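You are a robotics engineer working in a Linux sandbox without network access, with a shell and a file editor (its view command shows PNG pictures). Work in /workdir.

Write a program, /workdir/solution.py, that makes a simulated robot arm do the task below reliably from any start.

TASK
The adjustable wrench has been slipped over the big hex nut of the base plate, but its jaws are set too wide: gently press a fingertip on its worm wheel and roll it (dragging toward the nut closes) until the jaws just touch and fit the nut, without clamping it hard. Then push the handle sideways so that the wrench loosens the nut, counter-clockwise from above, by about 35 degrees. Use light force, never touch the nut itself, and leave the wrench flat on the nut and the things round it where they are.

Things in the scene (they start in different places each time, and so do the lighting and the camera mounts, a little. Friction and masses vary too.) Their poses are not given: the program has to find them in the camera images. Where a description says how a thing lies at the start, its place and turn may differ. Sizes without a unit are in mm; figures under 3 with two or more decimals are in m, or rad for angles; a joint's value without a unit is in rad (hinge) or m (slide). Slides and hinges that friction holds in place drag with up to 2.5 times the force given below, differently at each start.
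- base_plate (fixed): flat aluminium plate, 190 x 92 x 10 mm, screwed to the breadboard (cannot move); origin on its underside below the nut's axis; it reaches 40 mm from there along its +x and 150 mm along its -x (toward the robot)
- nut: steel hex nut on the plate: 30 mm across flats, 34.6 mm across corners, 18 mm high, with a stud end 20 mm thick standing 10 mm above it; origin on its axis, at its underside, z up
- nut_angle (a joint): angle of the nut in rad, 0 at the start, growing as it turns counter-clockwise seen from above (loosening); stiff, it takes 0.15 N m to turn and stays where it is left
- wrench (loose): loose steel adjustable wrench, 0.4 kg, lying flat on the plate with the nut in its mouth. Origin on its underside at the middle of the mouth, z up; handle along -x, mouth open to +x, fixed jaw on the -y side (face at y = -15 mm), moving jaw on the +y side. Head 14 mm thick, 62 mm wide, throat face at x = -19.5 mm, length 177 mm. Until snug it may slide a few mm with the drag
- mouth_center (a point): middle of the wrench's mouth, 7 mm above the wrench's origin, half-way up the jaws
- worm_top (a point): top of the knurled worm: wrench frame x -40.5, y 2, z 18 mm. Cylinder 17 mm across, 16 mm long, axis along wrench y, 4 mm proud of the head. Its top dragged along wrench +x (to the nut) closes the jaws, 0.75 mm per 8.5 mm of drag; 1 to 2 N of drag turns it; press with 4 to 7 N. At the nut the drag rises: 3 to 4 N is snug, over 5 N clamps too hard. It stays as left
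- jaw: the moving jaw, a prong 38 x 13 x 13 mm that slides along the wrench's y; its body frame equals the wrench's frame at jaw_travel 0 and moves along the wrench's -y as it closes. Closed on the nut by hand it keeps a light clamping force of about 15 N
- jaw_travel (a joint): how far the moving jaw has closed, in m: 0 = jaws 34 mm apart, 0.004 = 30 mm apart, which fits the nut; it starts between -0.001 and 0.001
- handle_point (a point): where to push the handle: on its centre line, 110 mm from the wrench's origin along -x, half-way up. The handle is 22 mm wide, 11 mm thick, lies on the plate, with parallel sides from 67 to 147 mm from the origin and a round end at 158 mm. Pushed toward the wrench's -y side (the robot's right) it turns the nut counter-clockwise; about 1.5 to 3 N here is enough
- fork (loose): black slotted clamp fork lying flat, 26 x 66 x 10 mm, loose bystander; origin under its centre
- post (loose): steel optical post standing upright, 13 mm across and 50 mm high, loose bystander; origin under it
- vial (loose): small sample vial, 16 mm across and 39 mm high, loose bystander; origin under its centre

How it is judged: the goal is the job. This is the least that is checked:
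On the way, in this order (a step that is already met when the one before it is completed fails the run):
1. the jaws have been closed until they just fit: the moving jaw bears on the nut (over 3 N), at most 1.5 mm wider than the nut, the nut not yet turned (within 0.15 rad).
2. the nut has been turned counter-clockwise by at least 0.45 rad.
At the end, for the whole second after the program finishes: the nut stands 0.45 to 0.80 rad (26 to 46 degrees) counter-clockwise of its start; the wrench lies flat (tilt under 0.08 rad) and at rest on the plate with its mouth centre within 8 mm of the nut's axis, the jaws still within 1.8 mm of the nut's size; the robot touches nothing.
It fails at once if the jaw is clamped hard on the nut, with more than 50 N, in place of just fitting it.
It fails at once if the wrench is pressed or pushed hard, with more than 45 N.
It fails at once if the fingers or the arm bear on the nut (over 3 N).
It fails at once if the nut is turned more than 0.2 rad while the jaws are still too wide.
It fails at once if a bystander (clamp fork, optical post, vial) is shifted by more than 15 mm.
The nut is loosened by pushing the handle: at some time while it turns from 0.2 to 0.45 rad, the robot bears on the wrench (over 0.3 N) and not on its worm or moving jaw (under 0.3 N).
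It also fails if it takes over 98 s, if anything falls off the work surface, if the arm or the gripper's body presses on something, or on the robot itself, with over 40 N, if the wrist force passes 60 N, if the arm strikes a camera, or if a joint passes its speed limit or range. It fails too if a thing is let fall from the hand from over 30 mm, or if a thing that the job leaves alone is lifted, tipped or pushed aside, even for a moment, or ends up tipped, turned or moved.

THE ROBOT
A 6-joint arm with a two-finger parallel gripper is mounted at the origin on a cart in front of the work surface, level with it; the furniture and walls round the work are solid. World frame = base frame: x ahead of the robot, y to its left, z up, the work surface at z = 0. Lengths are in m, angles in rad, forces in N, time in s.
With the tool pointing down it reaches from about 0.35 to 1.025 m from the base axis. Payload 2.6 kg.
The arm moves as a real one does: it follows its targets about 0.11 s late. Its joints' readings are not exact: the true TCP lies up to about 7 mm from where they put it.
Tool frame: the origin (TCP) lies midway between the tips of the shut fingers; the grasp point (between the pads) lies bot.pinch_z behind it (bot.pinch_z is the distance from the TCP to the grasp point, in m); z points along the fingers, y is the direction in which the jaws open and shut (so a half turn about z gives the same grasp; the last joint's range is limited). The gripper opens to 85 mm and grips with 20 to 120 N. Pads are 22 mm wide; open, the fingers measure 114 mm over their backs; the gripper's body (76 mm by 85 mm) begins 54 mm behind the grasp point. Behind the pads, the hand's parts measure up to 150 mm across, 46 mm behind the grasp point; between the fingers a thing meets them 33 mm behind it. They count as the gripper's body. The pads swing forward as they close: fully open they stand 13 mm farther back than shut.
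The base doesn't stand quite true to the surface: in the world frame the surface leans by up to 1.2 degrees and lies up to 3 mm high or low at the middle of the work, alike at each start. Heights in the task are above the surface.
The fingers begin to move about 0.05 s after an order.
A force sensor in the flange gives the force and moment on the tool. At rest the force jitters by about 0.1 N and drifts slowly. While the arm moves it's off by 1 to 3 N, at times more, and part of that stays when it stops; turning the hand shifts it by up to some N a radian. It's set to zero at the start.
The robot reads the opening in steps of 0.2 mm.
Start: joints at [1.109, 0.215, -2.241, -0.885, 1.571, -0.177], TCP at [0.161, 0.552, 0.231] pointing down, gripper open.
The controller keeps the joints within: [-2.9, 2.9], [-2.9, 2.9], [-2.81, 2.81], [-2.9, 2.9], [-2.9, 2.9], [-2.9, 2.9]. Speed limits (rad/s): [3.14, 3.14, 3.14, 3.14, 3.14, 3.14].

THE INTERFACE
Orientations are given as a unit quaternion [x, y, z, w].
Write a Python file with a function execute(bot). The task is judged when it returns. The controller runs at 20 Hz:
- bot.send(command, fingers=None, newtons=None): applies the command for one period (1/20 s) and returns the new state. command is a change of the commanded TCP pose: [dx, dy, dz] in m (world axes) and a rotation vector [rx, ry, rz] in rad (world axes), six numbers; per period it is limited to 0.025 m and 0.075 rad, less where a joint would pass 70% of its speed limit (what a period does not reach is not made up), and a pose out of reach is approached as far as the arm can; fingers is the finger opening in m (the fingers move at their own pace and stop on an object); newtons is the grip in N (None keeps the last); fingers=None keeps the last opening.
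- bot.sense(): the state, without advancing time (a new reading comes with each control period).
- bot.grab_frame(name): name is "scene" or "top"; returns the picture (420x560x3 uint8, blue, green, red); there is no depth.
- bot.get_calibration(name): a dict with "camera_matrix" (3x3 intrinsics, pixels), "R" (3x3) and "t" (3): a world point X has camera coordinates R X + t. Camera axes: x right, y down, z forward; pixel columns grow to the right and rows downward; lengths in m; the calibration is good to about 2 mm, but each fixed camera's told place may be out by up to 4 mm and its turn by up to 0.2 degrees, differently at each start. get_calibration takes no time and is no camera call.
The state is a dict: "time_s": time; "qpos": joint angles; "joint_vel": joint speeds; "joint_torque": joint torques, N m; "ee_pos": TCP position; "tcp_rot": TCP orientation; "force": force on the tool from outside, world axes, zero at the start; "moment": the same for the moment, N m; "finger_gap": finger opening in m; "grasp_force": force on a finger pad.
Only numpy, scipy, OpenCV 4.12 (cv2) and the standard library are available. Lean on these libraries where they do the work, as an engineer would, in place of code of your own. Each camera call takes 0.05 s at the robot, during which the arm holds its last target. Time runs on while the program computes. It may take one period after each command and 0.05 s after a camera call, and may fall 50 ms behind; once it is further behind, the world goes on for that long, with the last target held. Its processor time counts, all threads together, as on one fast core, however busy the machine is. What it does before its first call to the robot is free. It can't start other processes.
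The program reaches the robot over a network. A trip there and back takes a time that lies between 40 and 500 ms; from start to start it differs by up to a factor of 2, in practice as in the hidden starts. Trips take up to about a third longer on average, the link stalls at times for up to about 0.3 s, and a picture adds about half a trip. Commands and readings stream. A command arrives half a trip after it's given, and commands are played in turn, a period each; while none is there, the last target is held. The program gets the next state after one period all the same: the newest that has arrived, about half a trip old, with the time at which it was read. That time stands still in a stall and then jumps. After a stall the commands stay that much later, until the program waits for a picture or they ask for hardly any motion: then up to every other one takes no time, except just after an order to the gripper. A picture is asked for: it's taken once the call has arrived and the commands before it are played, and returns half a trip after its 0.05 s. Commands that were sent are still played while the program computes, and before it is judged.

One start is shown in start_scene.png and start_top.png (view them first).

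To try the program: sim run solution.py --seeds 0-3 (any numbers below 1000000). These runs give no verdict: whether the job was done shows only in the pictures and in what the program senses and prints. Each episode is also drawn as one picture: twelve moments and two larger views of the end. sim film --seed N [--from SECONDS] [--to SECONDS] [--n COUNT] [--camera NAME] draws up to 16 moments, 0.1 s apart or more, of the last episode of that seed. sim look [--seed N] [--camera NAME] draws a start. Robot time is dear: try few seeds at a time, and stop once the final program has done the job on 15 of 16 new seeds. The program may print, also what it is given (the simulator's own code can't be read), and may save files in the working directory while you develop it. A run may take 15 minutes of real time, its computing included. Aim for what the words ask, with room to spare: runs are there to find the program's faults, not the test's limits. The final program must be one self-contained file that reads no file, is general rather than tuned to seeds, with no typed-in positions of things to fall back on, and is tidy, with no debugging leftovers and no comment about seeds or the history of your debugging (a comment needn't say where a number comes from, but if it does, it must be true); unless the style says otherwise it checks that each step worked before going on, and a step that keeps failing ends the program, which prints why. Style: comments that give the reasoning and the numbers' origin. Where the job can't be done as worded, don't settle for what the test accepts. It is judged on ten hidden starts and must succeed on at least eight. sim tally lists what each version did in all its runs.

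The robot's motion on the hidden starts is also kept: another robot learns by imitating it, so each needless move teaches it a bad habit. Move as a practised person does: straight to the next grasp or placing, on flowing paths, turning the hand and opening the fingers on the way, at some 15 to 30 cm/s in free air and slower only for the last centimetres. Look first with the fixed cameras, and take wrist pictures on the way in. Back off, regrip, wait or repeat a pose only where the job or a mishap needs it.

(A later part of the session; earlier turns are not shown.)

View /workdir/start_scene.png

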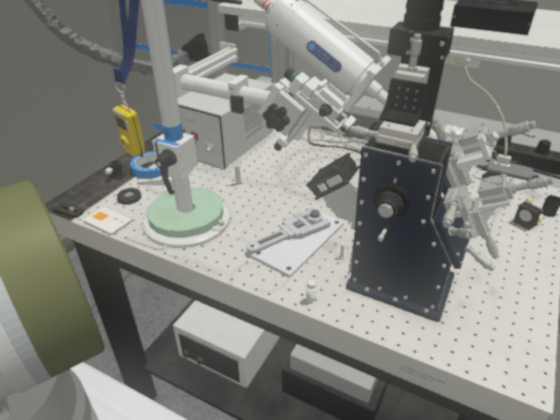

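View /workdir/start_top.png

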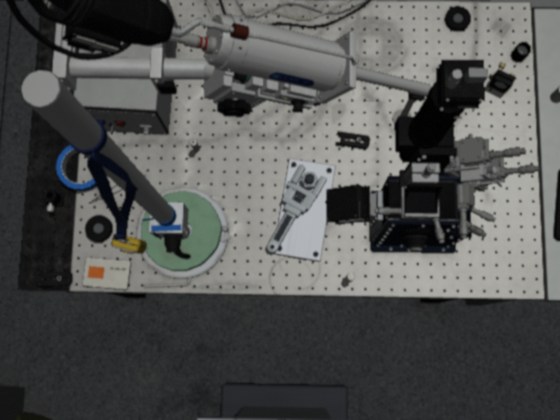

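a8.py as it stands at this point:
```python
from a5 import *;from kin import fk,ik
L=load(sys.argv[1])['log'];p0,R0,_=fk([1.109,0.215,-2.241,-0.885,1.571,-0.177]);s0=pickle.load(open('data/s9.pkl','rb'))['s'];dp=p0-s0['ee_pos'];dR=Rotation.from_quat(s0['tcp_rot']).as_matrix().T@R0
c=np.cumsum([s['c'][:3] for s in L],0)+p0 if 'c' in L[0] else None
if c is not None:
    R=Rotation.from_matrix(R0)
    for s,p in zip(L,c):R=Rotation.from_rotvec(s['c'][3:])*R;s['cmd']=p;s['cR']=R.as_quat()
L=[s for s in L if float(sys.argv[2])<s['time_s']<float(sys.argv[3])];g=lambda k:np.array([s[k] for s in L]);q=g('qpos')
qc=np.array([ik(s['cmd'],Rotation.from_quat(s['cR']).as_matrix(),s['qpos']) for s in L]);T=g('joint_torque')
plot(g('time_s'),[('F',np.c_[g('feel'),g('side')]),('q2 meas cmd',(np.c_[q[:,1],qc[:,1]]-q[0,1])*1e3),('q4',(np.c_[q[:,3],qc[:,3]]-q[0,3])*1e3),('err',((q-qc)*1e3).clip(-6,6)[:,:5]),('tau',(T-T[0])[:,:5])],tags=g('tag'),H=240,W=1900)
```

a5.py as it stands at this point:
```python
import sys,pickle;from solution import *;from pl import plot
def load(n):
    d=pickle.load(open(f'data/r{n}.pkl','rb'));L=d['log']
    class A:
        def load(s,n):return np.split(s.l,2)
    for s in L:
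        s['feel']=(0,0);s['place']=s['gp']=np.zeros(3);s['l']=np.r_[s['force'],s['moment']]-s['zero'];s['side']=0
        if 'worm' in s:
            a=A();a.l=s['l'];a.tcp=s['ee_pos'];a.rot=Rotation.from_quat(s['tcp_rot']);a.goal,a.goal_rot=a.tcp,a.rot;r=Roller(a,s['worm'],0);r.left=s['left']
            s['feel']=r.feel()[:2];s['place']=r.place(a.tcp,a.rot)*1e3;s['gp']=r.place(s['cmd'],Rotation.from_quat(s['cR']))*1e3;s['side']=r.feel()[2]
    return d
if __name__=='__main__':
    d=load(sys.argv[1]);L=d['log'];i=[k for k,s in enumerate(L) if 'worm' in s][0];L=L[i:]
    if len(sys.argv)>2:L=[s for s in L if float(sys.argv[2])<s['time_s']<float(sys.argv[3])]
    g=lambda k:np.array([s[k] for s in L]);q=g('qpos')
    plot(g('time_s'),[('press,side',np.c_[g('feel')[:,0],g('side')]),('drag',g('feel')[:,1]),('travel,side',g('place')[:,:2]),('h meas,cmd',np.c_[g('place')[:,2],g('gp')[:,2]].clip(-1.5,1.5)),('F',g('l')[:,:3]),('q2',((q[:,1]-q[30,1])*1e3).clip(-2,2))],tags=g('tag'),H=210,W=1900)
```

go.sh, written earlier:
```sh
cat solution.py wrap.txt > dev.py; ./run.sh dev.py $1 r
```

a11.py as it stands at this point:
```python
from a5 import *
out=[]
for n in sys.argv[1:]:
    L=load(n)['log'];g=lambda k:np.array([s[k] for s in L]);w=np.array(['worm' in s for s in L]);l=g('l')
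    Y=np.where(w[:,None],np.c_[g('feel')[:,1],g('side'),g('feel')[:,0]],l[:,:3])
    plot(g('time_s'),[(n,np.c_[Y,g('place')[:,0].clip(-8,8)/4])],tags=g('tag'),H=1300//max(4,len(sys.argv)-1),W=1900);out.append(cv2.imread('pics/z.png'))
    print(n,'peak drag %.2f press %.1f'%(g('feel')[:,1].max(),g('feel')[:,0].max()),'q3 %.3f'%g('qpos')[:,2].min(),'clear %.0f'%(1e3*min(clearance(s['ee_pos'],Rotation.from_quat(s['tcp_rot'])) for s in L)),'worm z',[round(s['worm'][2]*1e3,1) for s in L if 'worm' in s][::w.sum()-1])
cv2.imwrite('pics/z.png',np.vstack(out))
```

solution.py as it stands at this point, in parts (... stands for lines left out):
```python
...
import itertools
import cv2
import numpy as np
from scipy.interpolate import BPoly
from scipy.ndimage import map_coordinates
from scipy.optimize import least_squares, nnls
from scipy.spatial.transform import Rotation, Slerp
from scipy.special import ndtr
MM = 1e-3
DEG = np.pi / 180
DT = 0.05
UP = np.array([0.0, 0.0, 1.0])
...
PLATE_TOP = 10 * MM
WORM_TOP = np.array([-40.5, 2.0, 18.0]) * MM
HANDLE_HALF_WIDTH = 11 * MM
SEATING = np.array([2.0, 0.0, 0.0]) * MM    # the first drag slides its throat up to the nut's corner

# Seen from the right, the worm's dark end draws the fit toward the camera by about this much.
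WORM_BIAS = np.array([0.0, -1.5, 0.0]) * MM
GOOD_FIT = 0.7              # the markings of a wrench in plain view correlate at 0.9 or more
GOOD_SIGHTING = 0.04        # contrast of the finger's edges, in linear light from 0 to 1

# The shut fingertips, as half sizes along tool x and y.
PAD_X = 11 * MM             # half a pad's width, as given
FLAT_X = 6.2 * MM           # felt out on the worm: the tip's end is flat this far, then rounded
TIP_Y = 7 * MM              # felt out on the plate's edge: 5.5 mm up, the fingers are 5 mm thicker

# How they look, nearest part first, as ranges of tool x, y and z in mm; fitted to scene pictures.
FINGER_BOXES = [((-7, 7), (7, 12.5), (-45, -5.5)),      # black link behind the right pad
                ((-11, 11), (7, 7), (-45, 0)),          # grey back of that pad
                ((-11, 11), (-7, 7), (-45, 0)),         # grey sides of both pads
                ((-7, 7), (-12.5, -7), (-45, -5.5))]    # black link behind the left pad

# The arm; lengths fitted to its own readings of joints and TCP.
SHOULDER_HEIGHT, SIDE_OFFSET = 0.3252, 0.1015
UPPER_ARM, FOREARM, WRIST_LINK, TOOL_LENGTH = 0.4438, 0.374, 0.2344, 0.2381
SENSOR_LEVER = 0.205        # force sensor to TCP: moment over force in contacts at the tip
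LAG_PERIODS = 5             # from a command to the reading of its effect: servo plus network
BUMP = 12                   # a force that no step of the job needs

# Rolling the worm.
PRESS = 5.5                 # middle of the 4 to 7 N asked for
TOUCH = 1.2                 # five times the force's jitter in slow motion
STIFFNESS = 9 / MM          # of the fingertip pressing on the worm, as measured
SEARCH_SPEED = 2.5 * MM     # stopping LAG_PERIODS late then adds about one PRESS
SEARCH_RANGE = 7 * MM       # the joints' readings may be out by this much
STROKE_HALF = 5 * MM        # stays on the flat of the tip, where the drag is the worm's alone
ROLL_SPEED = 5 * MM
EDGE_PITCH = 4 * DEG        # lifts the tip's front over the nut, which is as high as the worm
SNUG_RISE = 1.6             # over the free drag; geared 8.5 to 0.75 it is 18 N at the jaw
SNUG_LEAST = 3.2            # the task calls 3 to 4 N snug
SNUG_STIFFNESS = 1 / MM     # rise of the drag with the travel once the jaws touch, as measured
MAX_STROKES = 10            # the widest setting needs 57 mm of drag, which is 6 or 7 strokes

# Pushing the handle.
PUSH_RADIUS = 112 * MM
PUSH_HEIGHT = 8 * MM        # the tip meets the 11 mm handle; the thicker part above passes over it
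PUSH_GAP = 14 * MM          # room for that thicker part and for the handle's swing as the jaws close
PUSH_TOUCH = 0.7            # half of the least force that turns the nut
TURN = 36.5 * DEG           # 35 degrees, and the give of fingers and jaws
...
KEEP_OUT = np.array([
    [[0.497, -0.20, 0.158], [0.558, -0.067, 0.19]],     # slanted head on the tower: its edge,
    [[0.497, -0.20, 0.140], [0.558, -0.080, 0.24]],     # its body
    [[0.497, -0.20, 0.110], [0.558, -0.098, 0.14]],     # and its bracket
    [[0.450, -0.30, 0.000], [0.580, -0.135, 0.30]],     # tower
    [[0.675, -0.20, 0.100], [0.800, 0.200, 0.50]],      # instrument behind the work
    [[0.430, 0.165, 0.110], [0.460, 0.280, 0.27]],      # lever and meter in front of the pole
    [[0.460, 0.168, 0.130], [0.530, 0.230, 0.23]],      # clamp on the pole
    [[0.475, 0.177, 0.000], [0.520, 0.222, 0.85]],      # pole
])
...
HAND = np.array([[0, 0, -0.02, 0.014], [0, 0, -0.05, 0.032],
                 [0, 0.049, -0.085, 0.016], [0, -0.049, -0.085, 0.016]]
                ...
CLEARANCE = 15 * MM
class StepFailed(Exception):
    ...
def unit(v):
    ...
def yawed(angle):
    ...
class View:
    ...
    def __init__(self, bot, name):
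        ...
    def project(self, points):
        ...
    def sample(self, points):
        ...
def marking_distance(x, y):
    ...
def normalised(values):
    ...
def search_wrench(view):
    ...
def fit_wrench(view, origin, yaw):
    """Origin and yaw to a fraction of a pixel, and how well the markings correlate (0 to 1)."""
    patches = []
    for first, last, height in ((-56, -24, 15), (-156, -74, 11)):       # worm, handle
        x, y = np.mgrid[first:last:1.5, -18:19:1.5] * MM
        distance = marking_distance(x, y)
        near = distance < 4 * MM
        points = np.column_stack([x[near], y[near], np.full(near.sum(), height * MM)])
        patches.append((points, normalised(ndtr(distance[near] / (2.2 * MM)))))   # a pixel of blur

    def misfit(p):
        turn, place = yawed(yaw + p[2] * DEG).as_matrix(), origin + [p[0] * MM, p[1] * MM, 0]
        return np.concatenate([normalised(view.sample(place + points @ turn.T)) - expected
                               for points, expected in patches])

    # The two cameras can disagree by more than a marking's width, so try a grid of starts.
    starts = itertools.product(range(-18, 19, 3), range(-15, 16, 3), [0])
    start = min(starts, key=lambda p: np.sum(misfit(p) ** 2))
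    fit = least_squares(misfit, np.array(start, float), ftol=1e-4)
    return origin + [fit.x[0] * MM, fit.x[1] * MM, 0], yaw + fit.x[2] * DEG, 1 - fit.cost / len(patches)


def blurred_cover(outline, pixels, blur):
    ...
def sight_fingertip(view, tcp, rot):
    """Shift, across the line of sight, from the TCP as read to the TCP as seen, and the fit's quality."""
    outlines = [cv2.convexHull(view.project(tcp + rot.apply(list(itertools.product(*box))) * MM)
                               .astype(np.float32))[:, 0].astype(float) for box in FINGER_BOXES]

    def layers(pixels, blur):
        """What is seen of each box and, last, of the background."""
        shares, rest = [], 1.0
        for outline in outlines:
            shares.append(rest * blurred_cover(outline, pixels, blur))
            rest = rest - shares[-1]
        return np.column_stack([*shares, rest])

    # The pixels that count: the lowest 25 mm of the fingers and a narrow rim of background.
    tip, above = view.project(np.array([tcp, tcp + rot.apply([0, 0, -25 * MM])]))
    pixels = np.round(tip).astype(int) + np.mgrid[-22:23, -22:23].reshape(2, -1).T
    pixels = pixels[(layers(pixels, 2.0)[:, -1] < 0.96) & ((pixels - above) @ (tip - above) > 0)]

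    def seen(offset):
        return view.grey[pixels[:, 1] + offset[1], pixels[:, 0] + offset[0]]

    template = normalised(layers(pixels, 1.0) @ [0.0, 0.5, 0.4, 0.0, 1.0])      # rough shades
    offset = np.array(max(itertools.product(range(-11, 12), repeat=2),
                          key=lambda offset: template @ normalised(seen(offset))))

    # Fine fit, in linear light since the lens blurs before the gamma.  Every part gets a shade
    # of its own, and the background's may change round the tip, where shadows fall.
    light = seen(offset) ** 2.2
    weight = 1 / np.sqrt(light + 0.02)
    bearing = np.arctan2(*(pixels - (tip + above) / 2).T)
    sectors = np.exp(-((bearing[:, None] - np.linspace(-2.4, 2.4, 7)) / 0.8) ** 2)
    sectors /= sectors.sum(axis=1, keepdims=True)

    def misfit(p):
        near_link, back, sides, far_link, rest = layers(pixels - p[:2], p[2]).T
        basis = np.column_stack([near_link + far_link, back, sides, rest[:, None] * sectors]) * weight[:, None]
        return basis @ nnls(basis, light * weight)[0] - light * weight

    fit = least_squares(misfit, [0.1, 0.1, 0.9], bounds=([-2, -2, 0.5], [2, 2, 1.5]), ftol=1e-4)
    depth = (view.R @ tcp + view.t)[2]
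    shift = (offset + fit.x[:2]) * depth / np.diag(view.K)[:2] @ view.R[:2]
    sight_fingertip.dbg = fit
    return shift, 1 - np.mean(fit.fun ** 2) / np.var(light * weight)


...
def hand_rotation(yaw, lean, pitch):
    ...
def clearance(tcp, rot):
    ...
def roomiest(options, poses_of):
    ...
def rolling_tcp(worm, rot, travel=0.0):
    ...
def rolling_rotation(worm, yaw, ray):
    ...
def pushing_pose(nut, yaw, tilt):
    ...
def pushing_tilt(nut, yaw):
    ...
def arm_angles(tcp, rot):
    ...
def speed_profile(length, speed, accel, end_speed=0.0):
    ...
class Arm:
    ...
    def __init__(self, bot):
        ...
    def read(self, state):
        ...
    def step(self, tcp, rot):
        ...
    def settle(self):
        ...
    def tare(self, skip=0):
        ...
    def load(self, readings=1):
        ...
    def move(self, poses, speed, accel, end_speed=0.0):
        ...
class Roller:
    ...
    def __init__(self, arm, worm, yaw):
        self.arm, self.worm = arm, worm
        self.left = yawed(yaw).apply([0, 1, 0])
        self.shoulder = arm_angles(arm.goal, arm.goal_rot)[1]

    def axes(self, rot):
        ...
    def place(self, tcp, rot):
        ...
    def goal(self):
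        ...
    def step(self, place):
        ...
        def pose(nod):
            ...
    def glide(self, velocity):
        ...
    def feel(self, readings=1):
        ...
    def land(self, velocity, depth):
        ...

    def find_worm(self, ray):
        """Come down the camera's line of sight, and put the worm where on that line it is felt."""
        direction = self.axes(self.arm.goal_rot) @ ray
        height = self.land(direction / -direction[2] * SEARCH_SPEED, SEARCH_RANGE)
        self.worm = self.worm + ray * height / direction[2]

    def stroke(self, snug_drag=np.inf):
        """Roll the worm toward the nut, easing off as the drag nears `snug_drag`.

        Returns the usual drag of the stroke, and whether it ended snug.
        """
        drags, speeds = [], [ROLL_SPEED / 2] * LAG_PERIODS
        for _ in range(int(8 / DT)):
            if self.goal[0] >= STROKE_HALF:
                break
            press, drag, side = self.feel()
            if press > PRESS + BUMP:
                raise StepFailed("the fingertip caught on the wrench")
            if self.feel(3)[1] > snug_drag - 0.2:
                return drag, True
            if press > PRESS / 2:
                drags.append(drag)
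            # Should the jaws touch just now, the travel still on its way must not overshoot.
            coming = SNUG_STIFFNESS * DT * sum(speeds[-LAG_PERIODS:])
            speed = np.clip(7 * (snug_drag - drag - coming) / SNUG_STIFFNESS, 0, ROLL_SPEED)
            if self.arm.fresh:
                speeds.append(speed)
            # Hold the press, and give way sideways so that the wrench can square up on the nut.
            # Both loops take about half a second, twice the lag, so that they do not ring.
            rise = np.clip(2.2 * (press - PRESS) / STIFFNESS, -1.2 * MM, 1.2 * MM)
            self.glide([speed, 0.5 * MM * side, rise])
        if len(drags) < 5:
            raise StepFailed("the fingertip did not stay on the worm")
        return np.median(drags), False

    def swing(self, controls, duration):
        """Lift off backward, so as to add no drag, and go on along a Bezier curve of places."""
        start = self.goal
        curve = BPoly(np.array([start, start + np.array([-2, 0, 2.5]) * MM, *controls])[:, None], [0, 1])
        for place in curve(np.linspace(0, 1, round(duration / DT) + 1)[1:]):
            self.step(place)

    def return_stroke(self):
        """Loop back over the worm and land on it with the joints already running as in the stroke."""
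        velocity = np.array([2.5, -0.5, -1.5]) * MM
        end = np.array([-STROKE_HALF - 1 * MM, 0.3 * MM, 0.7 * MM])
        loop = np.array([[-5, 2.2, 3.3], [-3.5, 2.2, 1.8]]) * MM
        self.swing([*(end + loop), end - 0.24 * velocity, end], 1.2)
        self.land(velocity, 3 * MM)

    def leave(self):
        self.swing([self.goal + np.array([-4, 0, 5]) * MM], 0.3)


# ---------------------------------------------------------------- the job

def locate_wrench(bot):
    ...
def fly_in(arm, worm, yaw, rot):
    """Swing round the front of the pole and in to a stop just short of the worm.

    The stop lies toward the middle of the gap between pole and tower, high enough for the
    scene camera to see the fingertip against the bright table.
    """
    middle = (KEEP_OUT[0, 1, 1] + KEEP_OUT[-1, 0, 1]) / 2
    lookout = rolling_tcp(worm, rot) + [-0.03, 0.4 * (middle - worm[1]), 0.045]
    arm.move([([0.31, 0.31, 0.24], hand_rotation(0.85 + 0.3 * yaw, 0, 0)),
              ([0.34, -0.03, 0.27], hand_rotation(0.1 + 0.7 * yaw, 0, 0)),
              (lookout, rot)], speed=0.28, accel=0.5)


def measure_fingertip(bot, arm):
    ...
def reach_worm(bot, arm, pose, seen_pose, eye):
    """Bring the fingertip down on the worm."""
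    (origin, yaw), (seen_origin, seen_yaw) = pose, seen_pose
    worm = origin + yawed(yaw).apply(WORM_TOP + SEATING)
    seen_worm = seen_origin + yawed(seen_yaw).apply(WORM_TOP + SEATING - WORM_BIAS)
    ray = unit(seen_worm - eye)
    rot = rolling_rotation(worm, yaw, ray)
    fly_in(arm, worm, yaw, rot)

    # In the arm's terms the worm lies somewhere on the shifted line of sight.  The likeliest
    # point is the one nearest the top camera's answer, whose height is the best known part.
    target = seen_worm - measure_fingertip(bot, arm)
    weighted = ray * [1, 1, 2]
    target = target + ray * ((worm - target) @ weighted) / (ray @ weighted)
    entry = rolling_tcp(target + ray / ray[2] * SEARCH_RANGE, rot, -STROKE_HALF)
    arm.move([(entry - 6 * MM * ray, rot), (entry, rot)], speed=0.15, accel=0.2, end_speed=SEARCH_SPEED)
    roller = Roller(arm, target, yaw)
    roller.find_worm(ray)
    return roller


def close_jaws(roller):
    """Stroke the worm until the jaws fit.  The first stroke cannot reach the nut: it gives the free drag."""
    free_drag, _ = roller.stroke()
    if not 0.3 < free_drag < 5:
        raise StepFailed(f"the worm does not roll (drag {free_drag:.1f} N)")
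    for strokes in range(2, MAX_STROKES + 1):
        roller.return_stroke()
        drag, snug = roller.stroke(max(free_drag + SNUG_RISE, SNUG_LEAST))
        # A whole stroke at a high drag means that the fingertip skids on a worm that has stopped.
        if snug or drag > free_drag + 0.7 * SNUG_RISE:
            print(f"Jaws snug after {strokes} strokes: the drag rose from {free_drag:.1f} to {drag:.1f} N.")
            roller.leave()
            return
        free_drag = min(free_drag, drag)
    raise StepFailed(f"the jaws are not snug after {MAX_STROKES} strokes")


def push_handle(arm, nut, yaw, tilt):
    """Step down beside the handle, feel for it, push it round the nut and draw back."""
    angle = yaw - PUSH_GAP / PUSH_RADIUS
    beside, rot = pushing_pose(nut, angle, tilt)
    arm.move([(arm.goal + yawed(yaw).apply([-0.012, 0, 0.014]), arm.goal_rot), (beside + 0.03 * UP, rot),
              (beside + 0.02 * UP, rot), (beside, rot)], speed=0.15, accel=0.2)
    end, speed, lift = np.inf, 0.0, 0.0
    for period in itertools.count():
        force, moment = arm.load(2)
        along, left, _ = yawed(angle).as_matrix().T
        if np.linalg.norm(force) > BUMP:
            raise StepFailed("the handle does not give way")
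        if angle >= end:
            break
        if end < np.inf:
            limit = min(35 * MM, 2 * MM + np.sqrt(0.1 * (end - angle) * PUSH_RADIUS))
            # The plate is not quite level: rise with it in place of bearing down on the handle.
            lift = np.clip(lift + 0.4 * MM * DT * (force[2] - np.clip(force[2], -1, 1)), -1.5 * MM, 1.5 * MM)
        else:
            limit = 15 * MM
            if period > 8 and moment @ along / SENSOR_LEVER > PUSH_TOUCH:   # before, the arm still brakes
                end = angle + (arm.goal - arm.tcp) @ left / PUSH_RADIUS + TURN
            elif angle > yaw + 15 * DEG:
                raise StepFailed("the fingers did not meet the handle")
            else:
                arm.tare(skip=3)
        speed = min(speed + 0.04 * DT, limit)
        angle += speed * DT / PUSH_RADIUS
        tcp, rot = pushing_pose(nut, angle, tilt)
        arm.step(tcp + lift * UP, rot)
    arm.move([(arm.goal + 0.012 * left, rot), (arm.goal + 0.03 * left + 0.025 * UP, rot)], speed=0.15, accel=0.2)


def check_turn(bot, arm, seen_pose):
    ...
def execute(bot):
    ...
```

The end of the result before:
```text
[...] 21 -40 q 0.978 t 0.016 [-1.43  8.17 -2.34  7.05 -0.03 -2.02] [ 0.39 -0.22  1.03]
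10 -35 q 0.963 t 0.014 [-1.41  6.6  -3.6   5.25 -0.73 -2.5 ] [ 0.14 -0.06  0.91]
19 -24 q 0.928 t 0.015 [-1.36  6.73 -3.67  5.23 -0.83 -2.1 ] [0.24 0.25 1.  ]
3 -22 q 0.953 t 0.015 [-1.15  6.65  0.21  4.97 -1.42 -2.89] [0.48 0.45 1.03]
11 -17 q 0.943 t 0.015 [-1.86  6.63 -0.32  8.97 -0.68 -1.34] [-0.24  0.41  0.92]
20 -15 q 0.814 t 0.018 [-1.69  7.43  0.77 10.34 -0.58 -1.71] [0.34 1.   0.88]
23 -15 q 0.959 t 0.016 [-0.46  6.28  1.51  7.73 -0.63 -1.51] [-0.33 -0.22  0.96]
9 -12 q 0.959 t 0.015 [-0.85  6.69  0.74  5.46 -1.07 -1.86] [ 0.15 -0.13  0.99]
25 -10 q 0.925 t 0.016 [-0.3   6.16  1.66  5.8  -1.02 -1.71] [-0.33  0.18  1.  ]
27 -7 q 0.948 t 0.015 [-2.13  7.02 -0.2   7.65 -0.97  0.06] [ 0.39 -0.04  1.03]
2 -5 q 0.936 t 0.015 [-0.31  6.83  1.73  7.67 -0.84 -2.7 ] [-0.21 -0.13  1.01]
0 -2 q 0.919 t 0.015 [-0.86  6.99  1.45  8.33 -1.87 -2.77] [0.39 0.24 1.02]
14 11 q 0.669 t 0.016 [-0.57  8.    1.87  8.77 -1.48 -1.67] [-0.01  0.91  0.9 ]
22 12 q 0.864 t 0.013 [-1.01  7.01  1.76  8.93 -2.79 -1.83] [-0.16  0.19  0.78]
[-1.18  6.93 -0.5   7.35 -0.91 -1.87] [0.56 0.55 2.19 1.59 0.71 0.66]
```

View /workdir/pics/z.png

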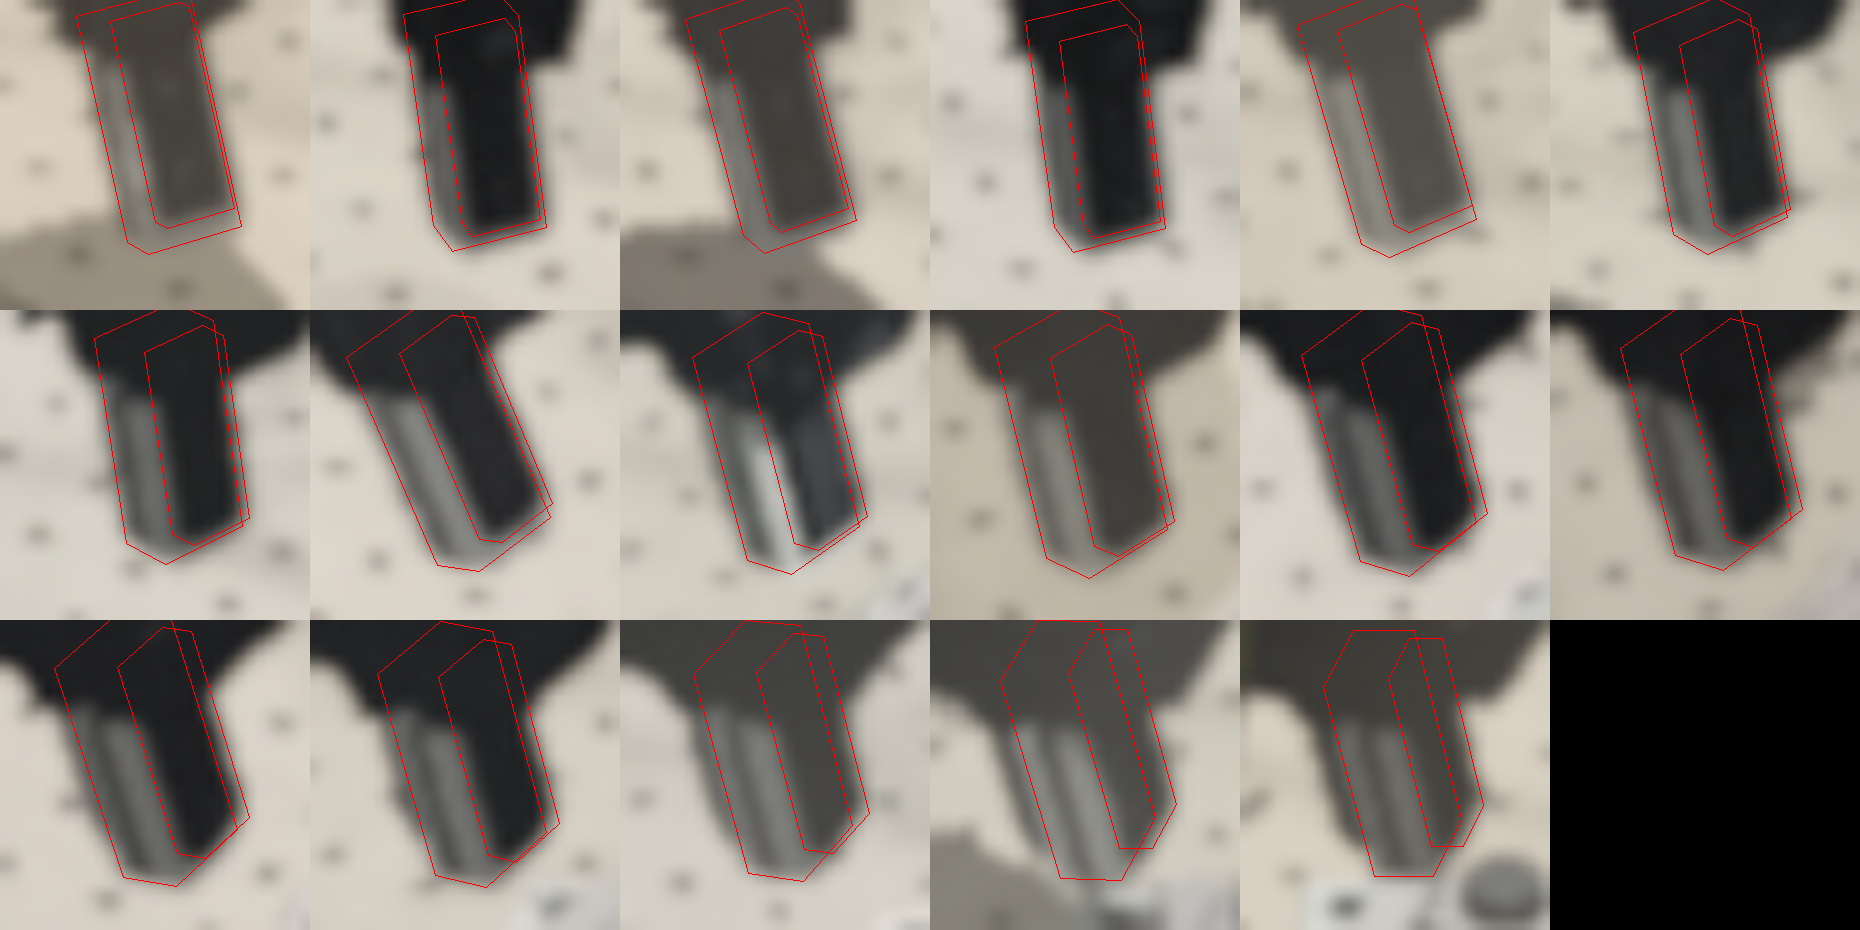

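```bash
cd /workdir; python3 a8.py 27 8 29; cp pics/z.png pics/z2.png; python3 - <<'E'
from a5 import *
L=[s for s in load(27)['log'] if 8<s['time_s']<29];g=lambda k:np.array([s[k] for s in L])
plot(g('time_s'),[('side meas cmd',np.c_[g('place')[:,1],g('gp')[:,1]]),('h',np.c_[g('place')[:,2],g('gp')[:,2]].clip(-1.5,.5))],H=200,W=1900)
a=cv2.imread('pics/z2.png');cv2.imwrite('pics/z.png',np.vstack([a[:240],a[720:],cv2.imread('pics/z.png')]))
E
```

View /workdir/pics/z.png

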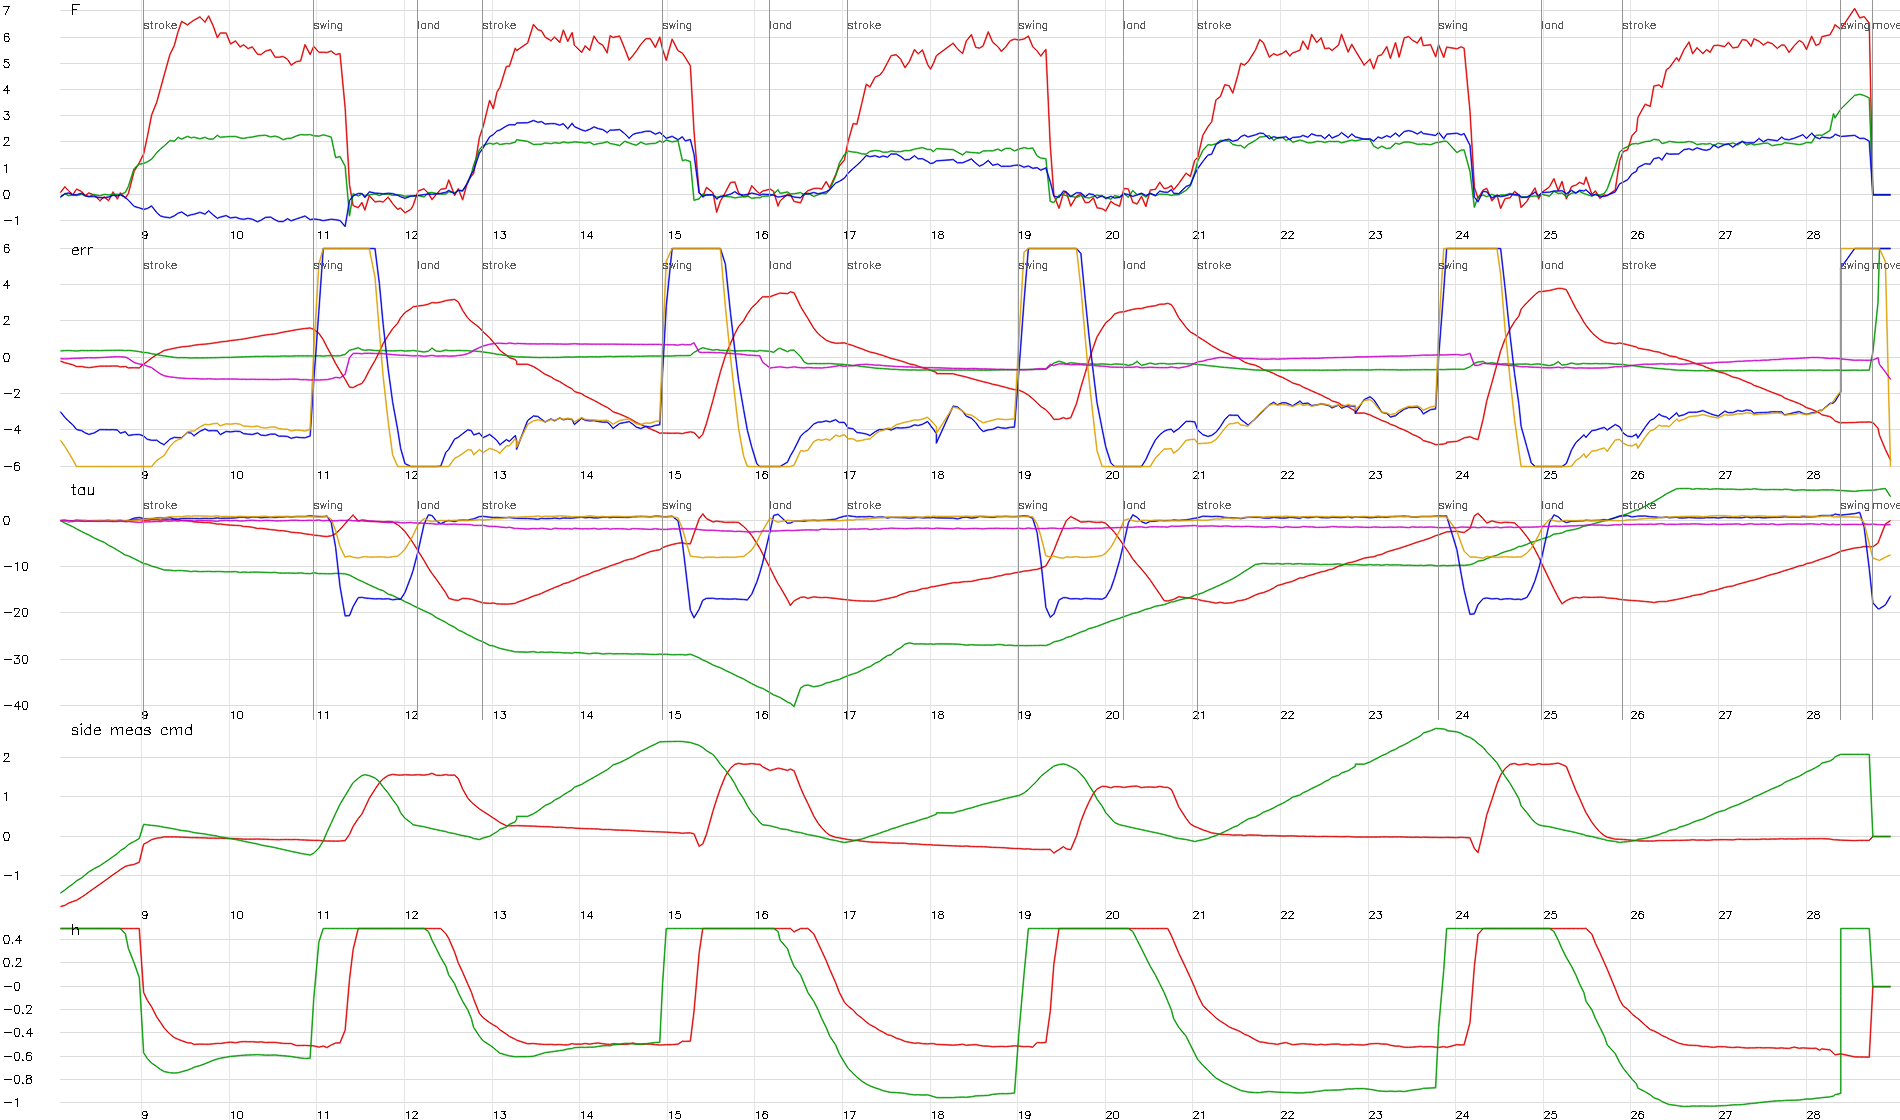

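```bash
cd /workdir; python3 - <<'E'
s=open('solution.py').read()
def rep(a,b):
    global s
    assert a in s,a
    s=s.replace(a,b)
def between(a,b,new):
    global s
    i=s.index(a);j=s.index(b,i);s=s[:i]+new+s[j:]
rep("    sight_fingertip.dbg = fit\n","")
between("FINGER_BOXES = ","\n# The arm; lengths",'''FINGER_BOXES = [((-6.8, 6.8), (6.3, 12.9), (-45, -5.4)),        # black link behind the right pad
                ((-9.5, 9.5), (6.3, 6.3), (-45, 0)),            # grey back of that pad
                ((-9.5, 9.5), (-6.3, 6.3), (-45, 0)),           # grey sides of both pads
                ((-6.8, 6.8), (-12.9, -6.3), (-45, -5.4))]      # black link behind the left pad
''')
between("SEATING = ","# The shut fingertips",'''# The first drag slides the wrench 2 mm, until its throat meets the nut.  The fingertip's edge
# keeps 2 mm left of the worm's middle, since it can drop off the right end but not the left.
WORM_AIM = WORM_TOP + np.array([2.0, 2.0, 0.0]) * MM

GOOD_FIT = 0.7              # the markings of a wrench in plain view correlate at 0.9 or more
GOOD_SIGHTING = 0.45        # the fingers' model explains 0.65 to 0.98 of their picture

''')
rep("WORM_TOP + SEATING - WORM_BIAS","WORM_AIM");rep("WORM_TOP + SEATING","WORM_AIM")
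rep("(-56, -24, 15)","(-56, -24, 13.5)")
rep("TIP_Y = 7 * MM              # felt","TIP_Y = 6.5 * MM            # felt")
rep("MAX_STROKES = 10 ","CLIMB_RADIUS = 12.7 * MM    # of the path on which the tip's rounded end climbs the worm, as measured\nFREE_STROKES = 2            # the narrowest setting needs 34 mm of drag: these cannot reach the nut\nMAX_STROKES = 10 ")
rep("worm[1]), 0.045]","worm[1]), 0.053]")
rep("""        self.worm = self.worm + ray * height / direction[2]
""","""        self.worm = self.worm + ray * height / direction[2]
        self.step(self.goal * [1, 0, 1])    # the command has run ahead and would shove the wrench aside
""")
between("    def stroke(","    def swing(",'''    def stroke(self, snug_drag=np.inf):
        """Roll the worm toward the nut, easing off as the drag nears `snug_drag`.

        Returns rows of (travel, height, press, drag), and whether the stroke ended snug.
        """
        felt = []
        while self.goal[0] < STROKE_HALF:
            travel, _, height = self.place(self.arm.tcp, self.arm.rot)
            press, drag, side = self.feel()
            if press > PRESS + BUMP:
                raise StepFailed("the fingertip caught on the wrench")
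            if press > PRESS / 2:
                felt.append((travel, height, press, drag))
            if self.feel(3)[1] > snug_drag - 0.2:
                return np.array(felt), True
            # Should the jaws touch just now, the travel still on its way must not overshoot.
            spare = (snug_drag - drag) / SNUG_STIFFNESS - (self.goal[0] - travel)
            speed = np.clip(7 * spare, 0.8 * MM, ROLL_SPEED)
            # Hold the press, and give way sideways so that the wrench can square up on the nut.
            # The press is corrected within half a second, twice the lag, so that it does not ring.
            rise = np.clip(2 * (press - PRESS) / STIFFNESS, -1.2 * MM, 1.2 * MM)
            self.glide([speed, 0.5 * MM * side, rise])
        if len(felt) < 8:
            raise StepFailed("the fingertip did not stay on the worm")
        return np.array(felt), False

    def centre(self, felt):
        """Correct the worm's place from a stroke on which it turned freely; returns its free drag.

        The drag is even along the tip's flat.  It is higher while the rounded front end climbs
        the worm and lower as the rear end runs off it, which tells where the worm really is.
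        """
        travel, height, press, drag = felt.T
        fits = []
        for error in np.arange(-10, 10.1, 0.5) * MM:
            beyond = travel - np.clip(travel, error - FLAT_X, error + FLAT_X)
            free = drag + press * beyond / CLIMB_RADIUS
            top = height + (press - TOUCH) / STIFFNESS + beyond ** 2 / (2 * CLIMB_RADIUS)
            # The worm's own drag wavers by 0.15 N: only a clearly better fit overrules the camera.
            fits.append((np.std(free) + 0.15 * (error != 0), error, np.median(top), np.median(free)))
        _, error, top, free_drag = min(fits)
        self.worm = self.worm + [error, 0, top] @ self.axes(self.arm.goal_rot)
        return free_drag

''')
between("        velocity = np.array([2.5, -0.5","        self.land(velocity, 3",'''        # The base joint only needs such a run-up if the stroke crosses the arm's plane.
        base = arm_angles(self.arm.goal, self.arm.goal_rot)[0]
        scale = np.array([1, np.clip((base - self.yaw) / (20 * DEG), -1, 1), 1]) * MM
        velocity = [2.5, -0.5, -1.5] * scale
        end = [-1, 0.3, 0.7] * scale - [STROKE_HALF, 0, 0]
        self.swing([end + [-5, 2.2, 3.3] * scale, end + [-3.5, 2.2, 1.8] * scale, end - 0.24 * velocity, end], 1.2)
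''')
rep("self.arm, self.worm = arm, worm","self.arm, self.worm, self.yaw = arm, worm, yaw")
between("def close_jaws","def push_handle",'''def close_jaws(roller):
    """Stroke the worm until the jaws fit."""
    for strokes in range(FREE_STROKES):
        felt, _ = roller.stroke()
        # The first stroke begins by sliding the whole wrench, which says nothing about the worm.
        free_drag = roller.centre(felt if strokes else felt[len(felt) * 2 // 5:])
        if not 0.3 < free_drag < 5:
            raise StepFailed(f"the worm does not roll (drag {free_drag:.1f} N)")
        roller.return_stroke()
    for strokes in range(FREE_STROKES + 1, MAX_STROKES + 1):
        felt, snug = roller.stroke(max(free_drag + SNUG_RISE, SNUG_LEAST))
        drag = roller.feel()[1] if snug else np.median(felt[:, 3])
        # A whole stroke at a high drag means that the fingertip skids on a worm that has stopped.
        if snug or drag > free_drag + 0.7 * SNUG_RISE:
            print(f"Jaws snug after {strokes} strokes: the drag rose from {free_drag:.1f} to {drag:.1f} N.")
            roller.leave()
            return
        free_drag = min(free_drag, drag)
        roller.return_stroke()
    raise StepFailed(f"the jaws are not snug after {MAX_STROKES} strokes")


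''')
open('solution.py','w').write(s)
E
sed -i "s/'worm z',.*/'worm',np.array([s['worm']*1e3 for s in L if 'worm' in s and s['tag']=='stroke'])[[0,-1]].round(1).tolist(),'z0 %.1f'%[s['worm'][2]*1e3 for s in L if 'worm' in s][0])/; s/np.c_\[g('feel')\[:,1\],g('side'),g('feel')\[:,0\]\],l\[:,:3\])/np.c_[g('feel')[:,1],g('side'),g('feel')[:,0]],l[:,:3]*[-1,1,1])/" a11.py
python3 a12.py | tail -1; sh go.sh 8,22,14,18; python3 a11.py 8 22 14 18
```

View /workdir/pics/z.png

```text
[-1.19  6.94 -0.5   7.35 -0.27 -0.77] [0.56 0.55 2.19 1.59 0.52 0.66]
seed 8: ran (36.77 s, 0.22 s of it while the program computed)
  peaks (forces smoothed over 0.04 s; joint_speed as a share of its limit): {'wrist_N': 7.99, 'joint_speed': 0.29}
  printed:
       fit_wrench [589.8 -62.   10. ] -0.704 0.975
       fit_wrench [594.8 -60.5  10. ] -0.709 0.945
       sight_fingertip [4.7 2.8 7.6] 0.917
    Jaws snug after 5 strokes: the drag rose from 2.0 to 3.8 N.
       fit_wrench [598.1 -60.4  10. ] -0.032 0.842
    Nut loosened: the wrench has turned 39 degrees.
seed 22: ran (38.97 s, 0.22 s of it while the program computed)
  peaks (forces smoothed over 0.04 s; joint_speed as a share of its limit): {'wrist_N': 8.99, 'joint_speed': 0.36}
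  printed:
       fit_wrench [618.2  76.3  10. ] 0.215 0.969
       fit_wrench [611.7  74.4  10. ] 0.204 0.952
       sight_fingertip [0.6 2.9 2.5] 0.892
    Jaws snug after 6 strokes: the drag rose from 1.8 to 4.0 N.
       fit_wrench [613.   78.5  10. ] 0.804 0.448
    The handle was pushed round, but the camera cannot confirm it.
seed 14: ran (34.99 s, 0.22 s of it while the program computed)
  peaks (forces smoothed over 0.04 s; joint_speed as a share of its limit): {'wrist_N': 8.16, 'joint_speed': 0.4}
  printed:
       fit_wrench [585.1  52.   10. ] 0.190 0.924
       fit_wrench [587.3  49.9  10. ] 0.179 0.911
       sight_fingertip [2.4 5.5 6.8] 0.829
    Jaws snug after 5 strokes: the drag rose from 1.9 to 3.6 N.
       fit_wrench [589.8  55.3  10. ] 0.808 0.502
    The handle was pushed round, but the camera cannot confirm it.
seed 18: ran (33.5 s, 0.22 s of it while the program computed)
  peaks (forces smoothed over 0.04 s; joint_speed as a share of its limit): {'wrist_N': 7.43, 'joint_speed': 0.29}
  printed:
       fit_wrench [616.2 -64.6  10. ] -0.730 0.967
       fit_wrench [614.6 -73.1  10. ] -0.738 0.959
       sight_fingertip [4.1 0.  4.8] 0.844
    Jaws snug after 5 strokes: the drag rose from 1.9 to 3.7 N.
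       fit_wrench [617.8 -72.9  10. ] -0.122 0.836
    Nut loosened: the wrench has turned 35 degrees.
seed 8 drawn, picture: /workdir/pics/film_54_8.png
seed 14 drawn, picture: /workdir/pics/film_54_14.png
seed 18 drawn, picture: /workdir/pics/film_54_18.png
seed 22 drawn, picture: /workdir/pics/film_54_22.png
4 run
8 peak drag 3.85 press 7.5 q3 -2.686 clear 1 worm [[559.5, -37.0, 23.8], [559.5, -37.0, 23.7]] z0 24.5
22 peak drag 4.55 press 8.3 q3 -2.721 clear 21 worm [[575.1, 69.1, 23.3], [575.1, 69.1, 23.2]] z0 23.8
14 peak drag 4.00 press 7.5 q3 -2.742 clear 13 worm [[543.3, 39.5, 24.0], [543.3, 39.5, 23.9]] z0 23.4
18 peak drag 3.91 press 6.5 q3 -2.694 clear 10 worm [[583.8, -44.6, 23.9], [583.8, -44.6, 23.7]] z0 22.9
```

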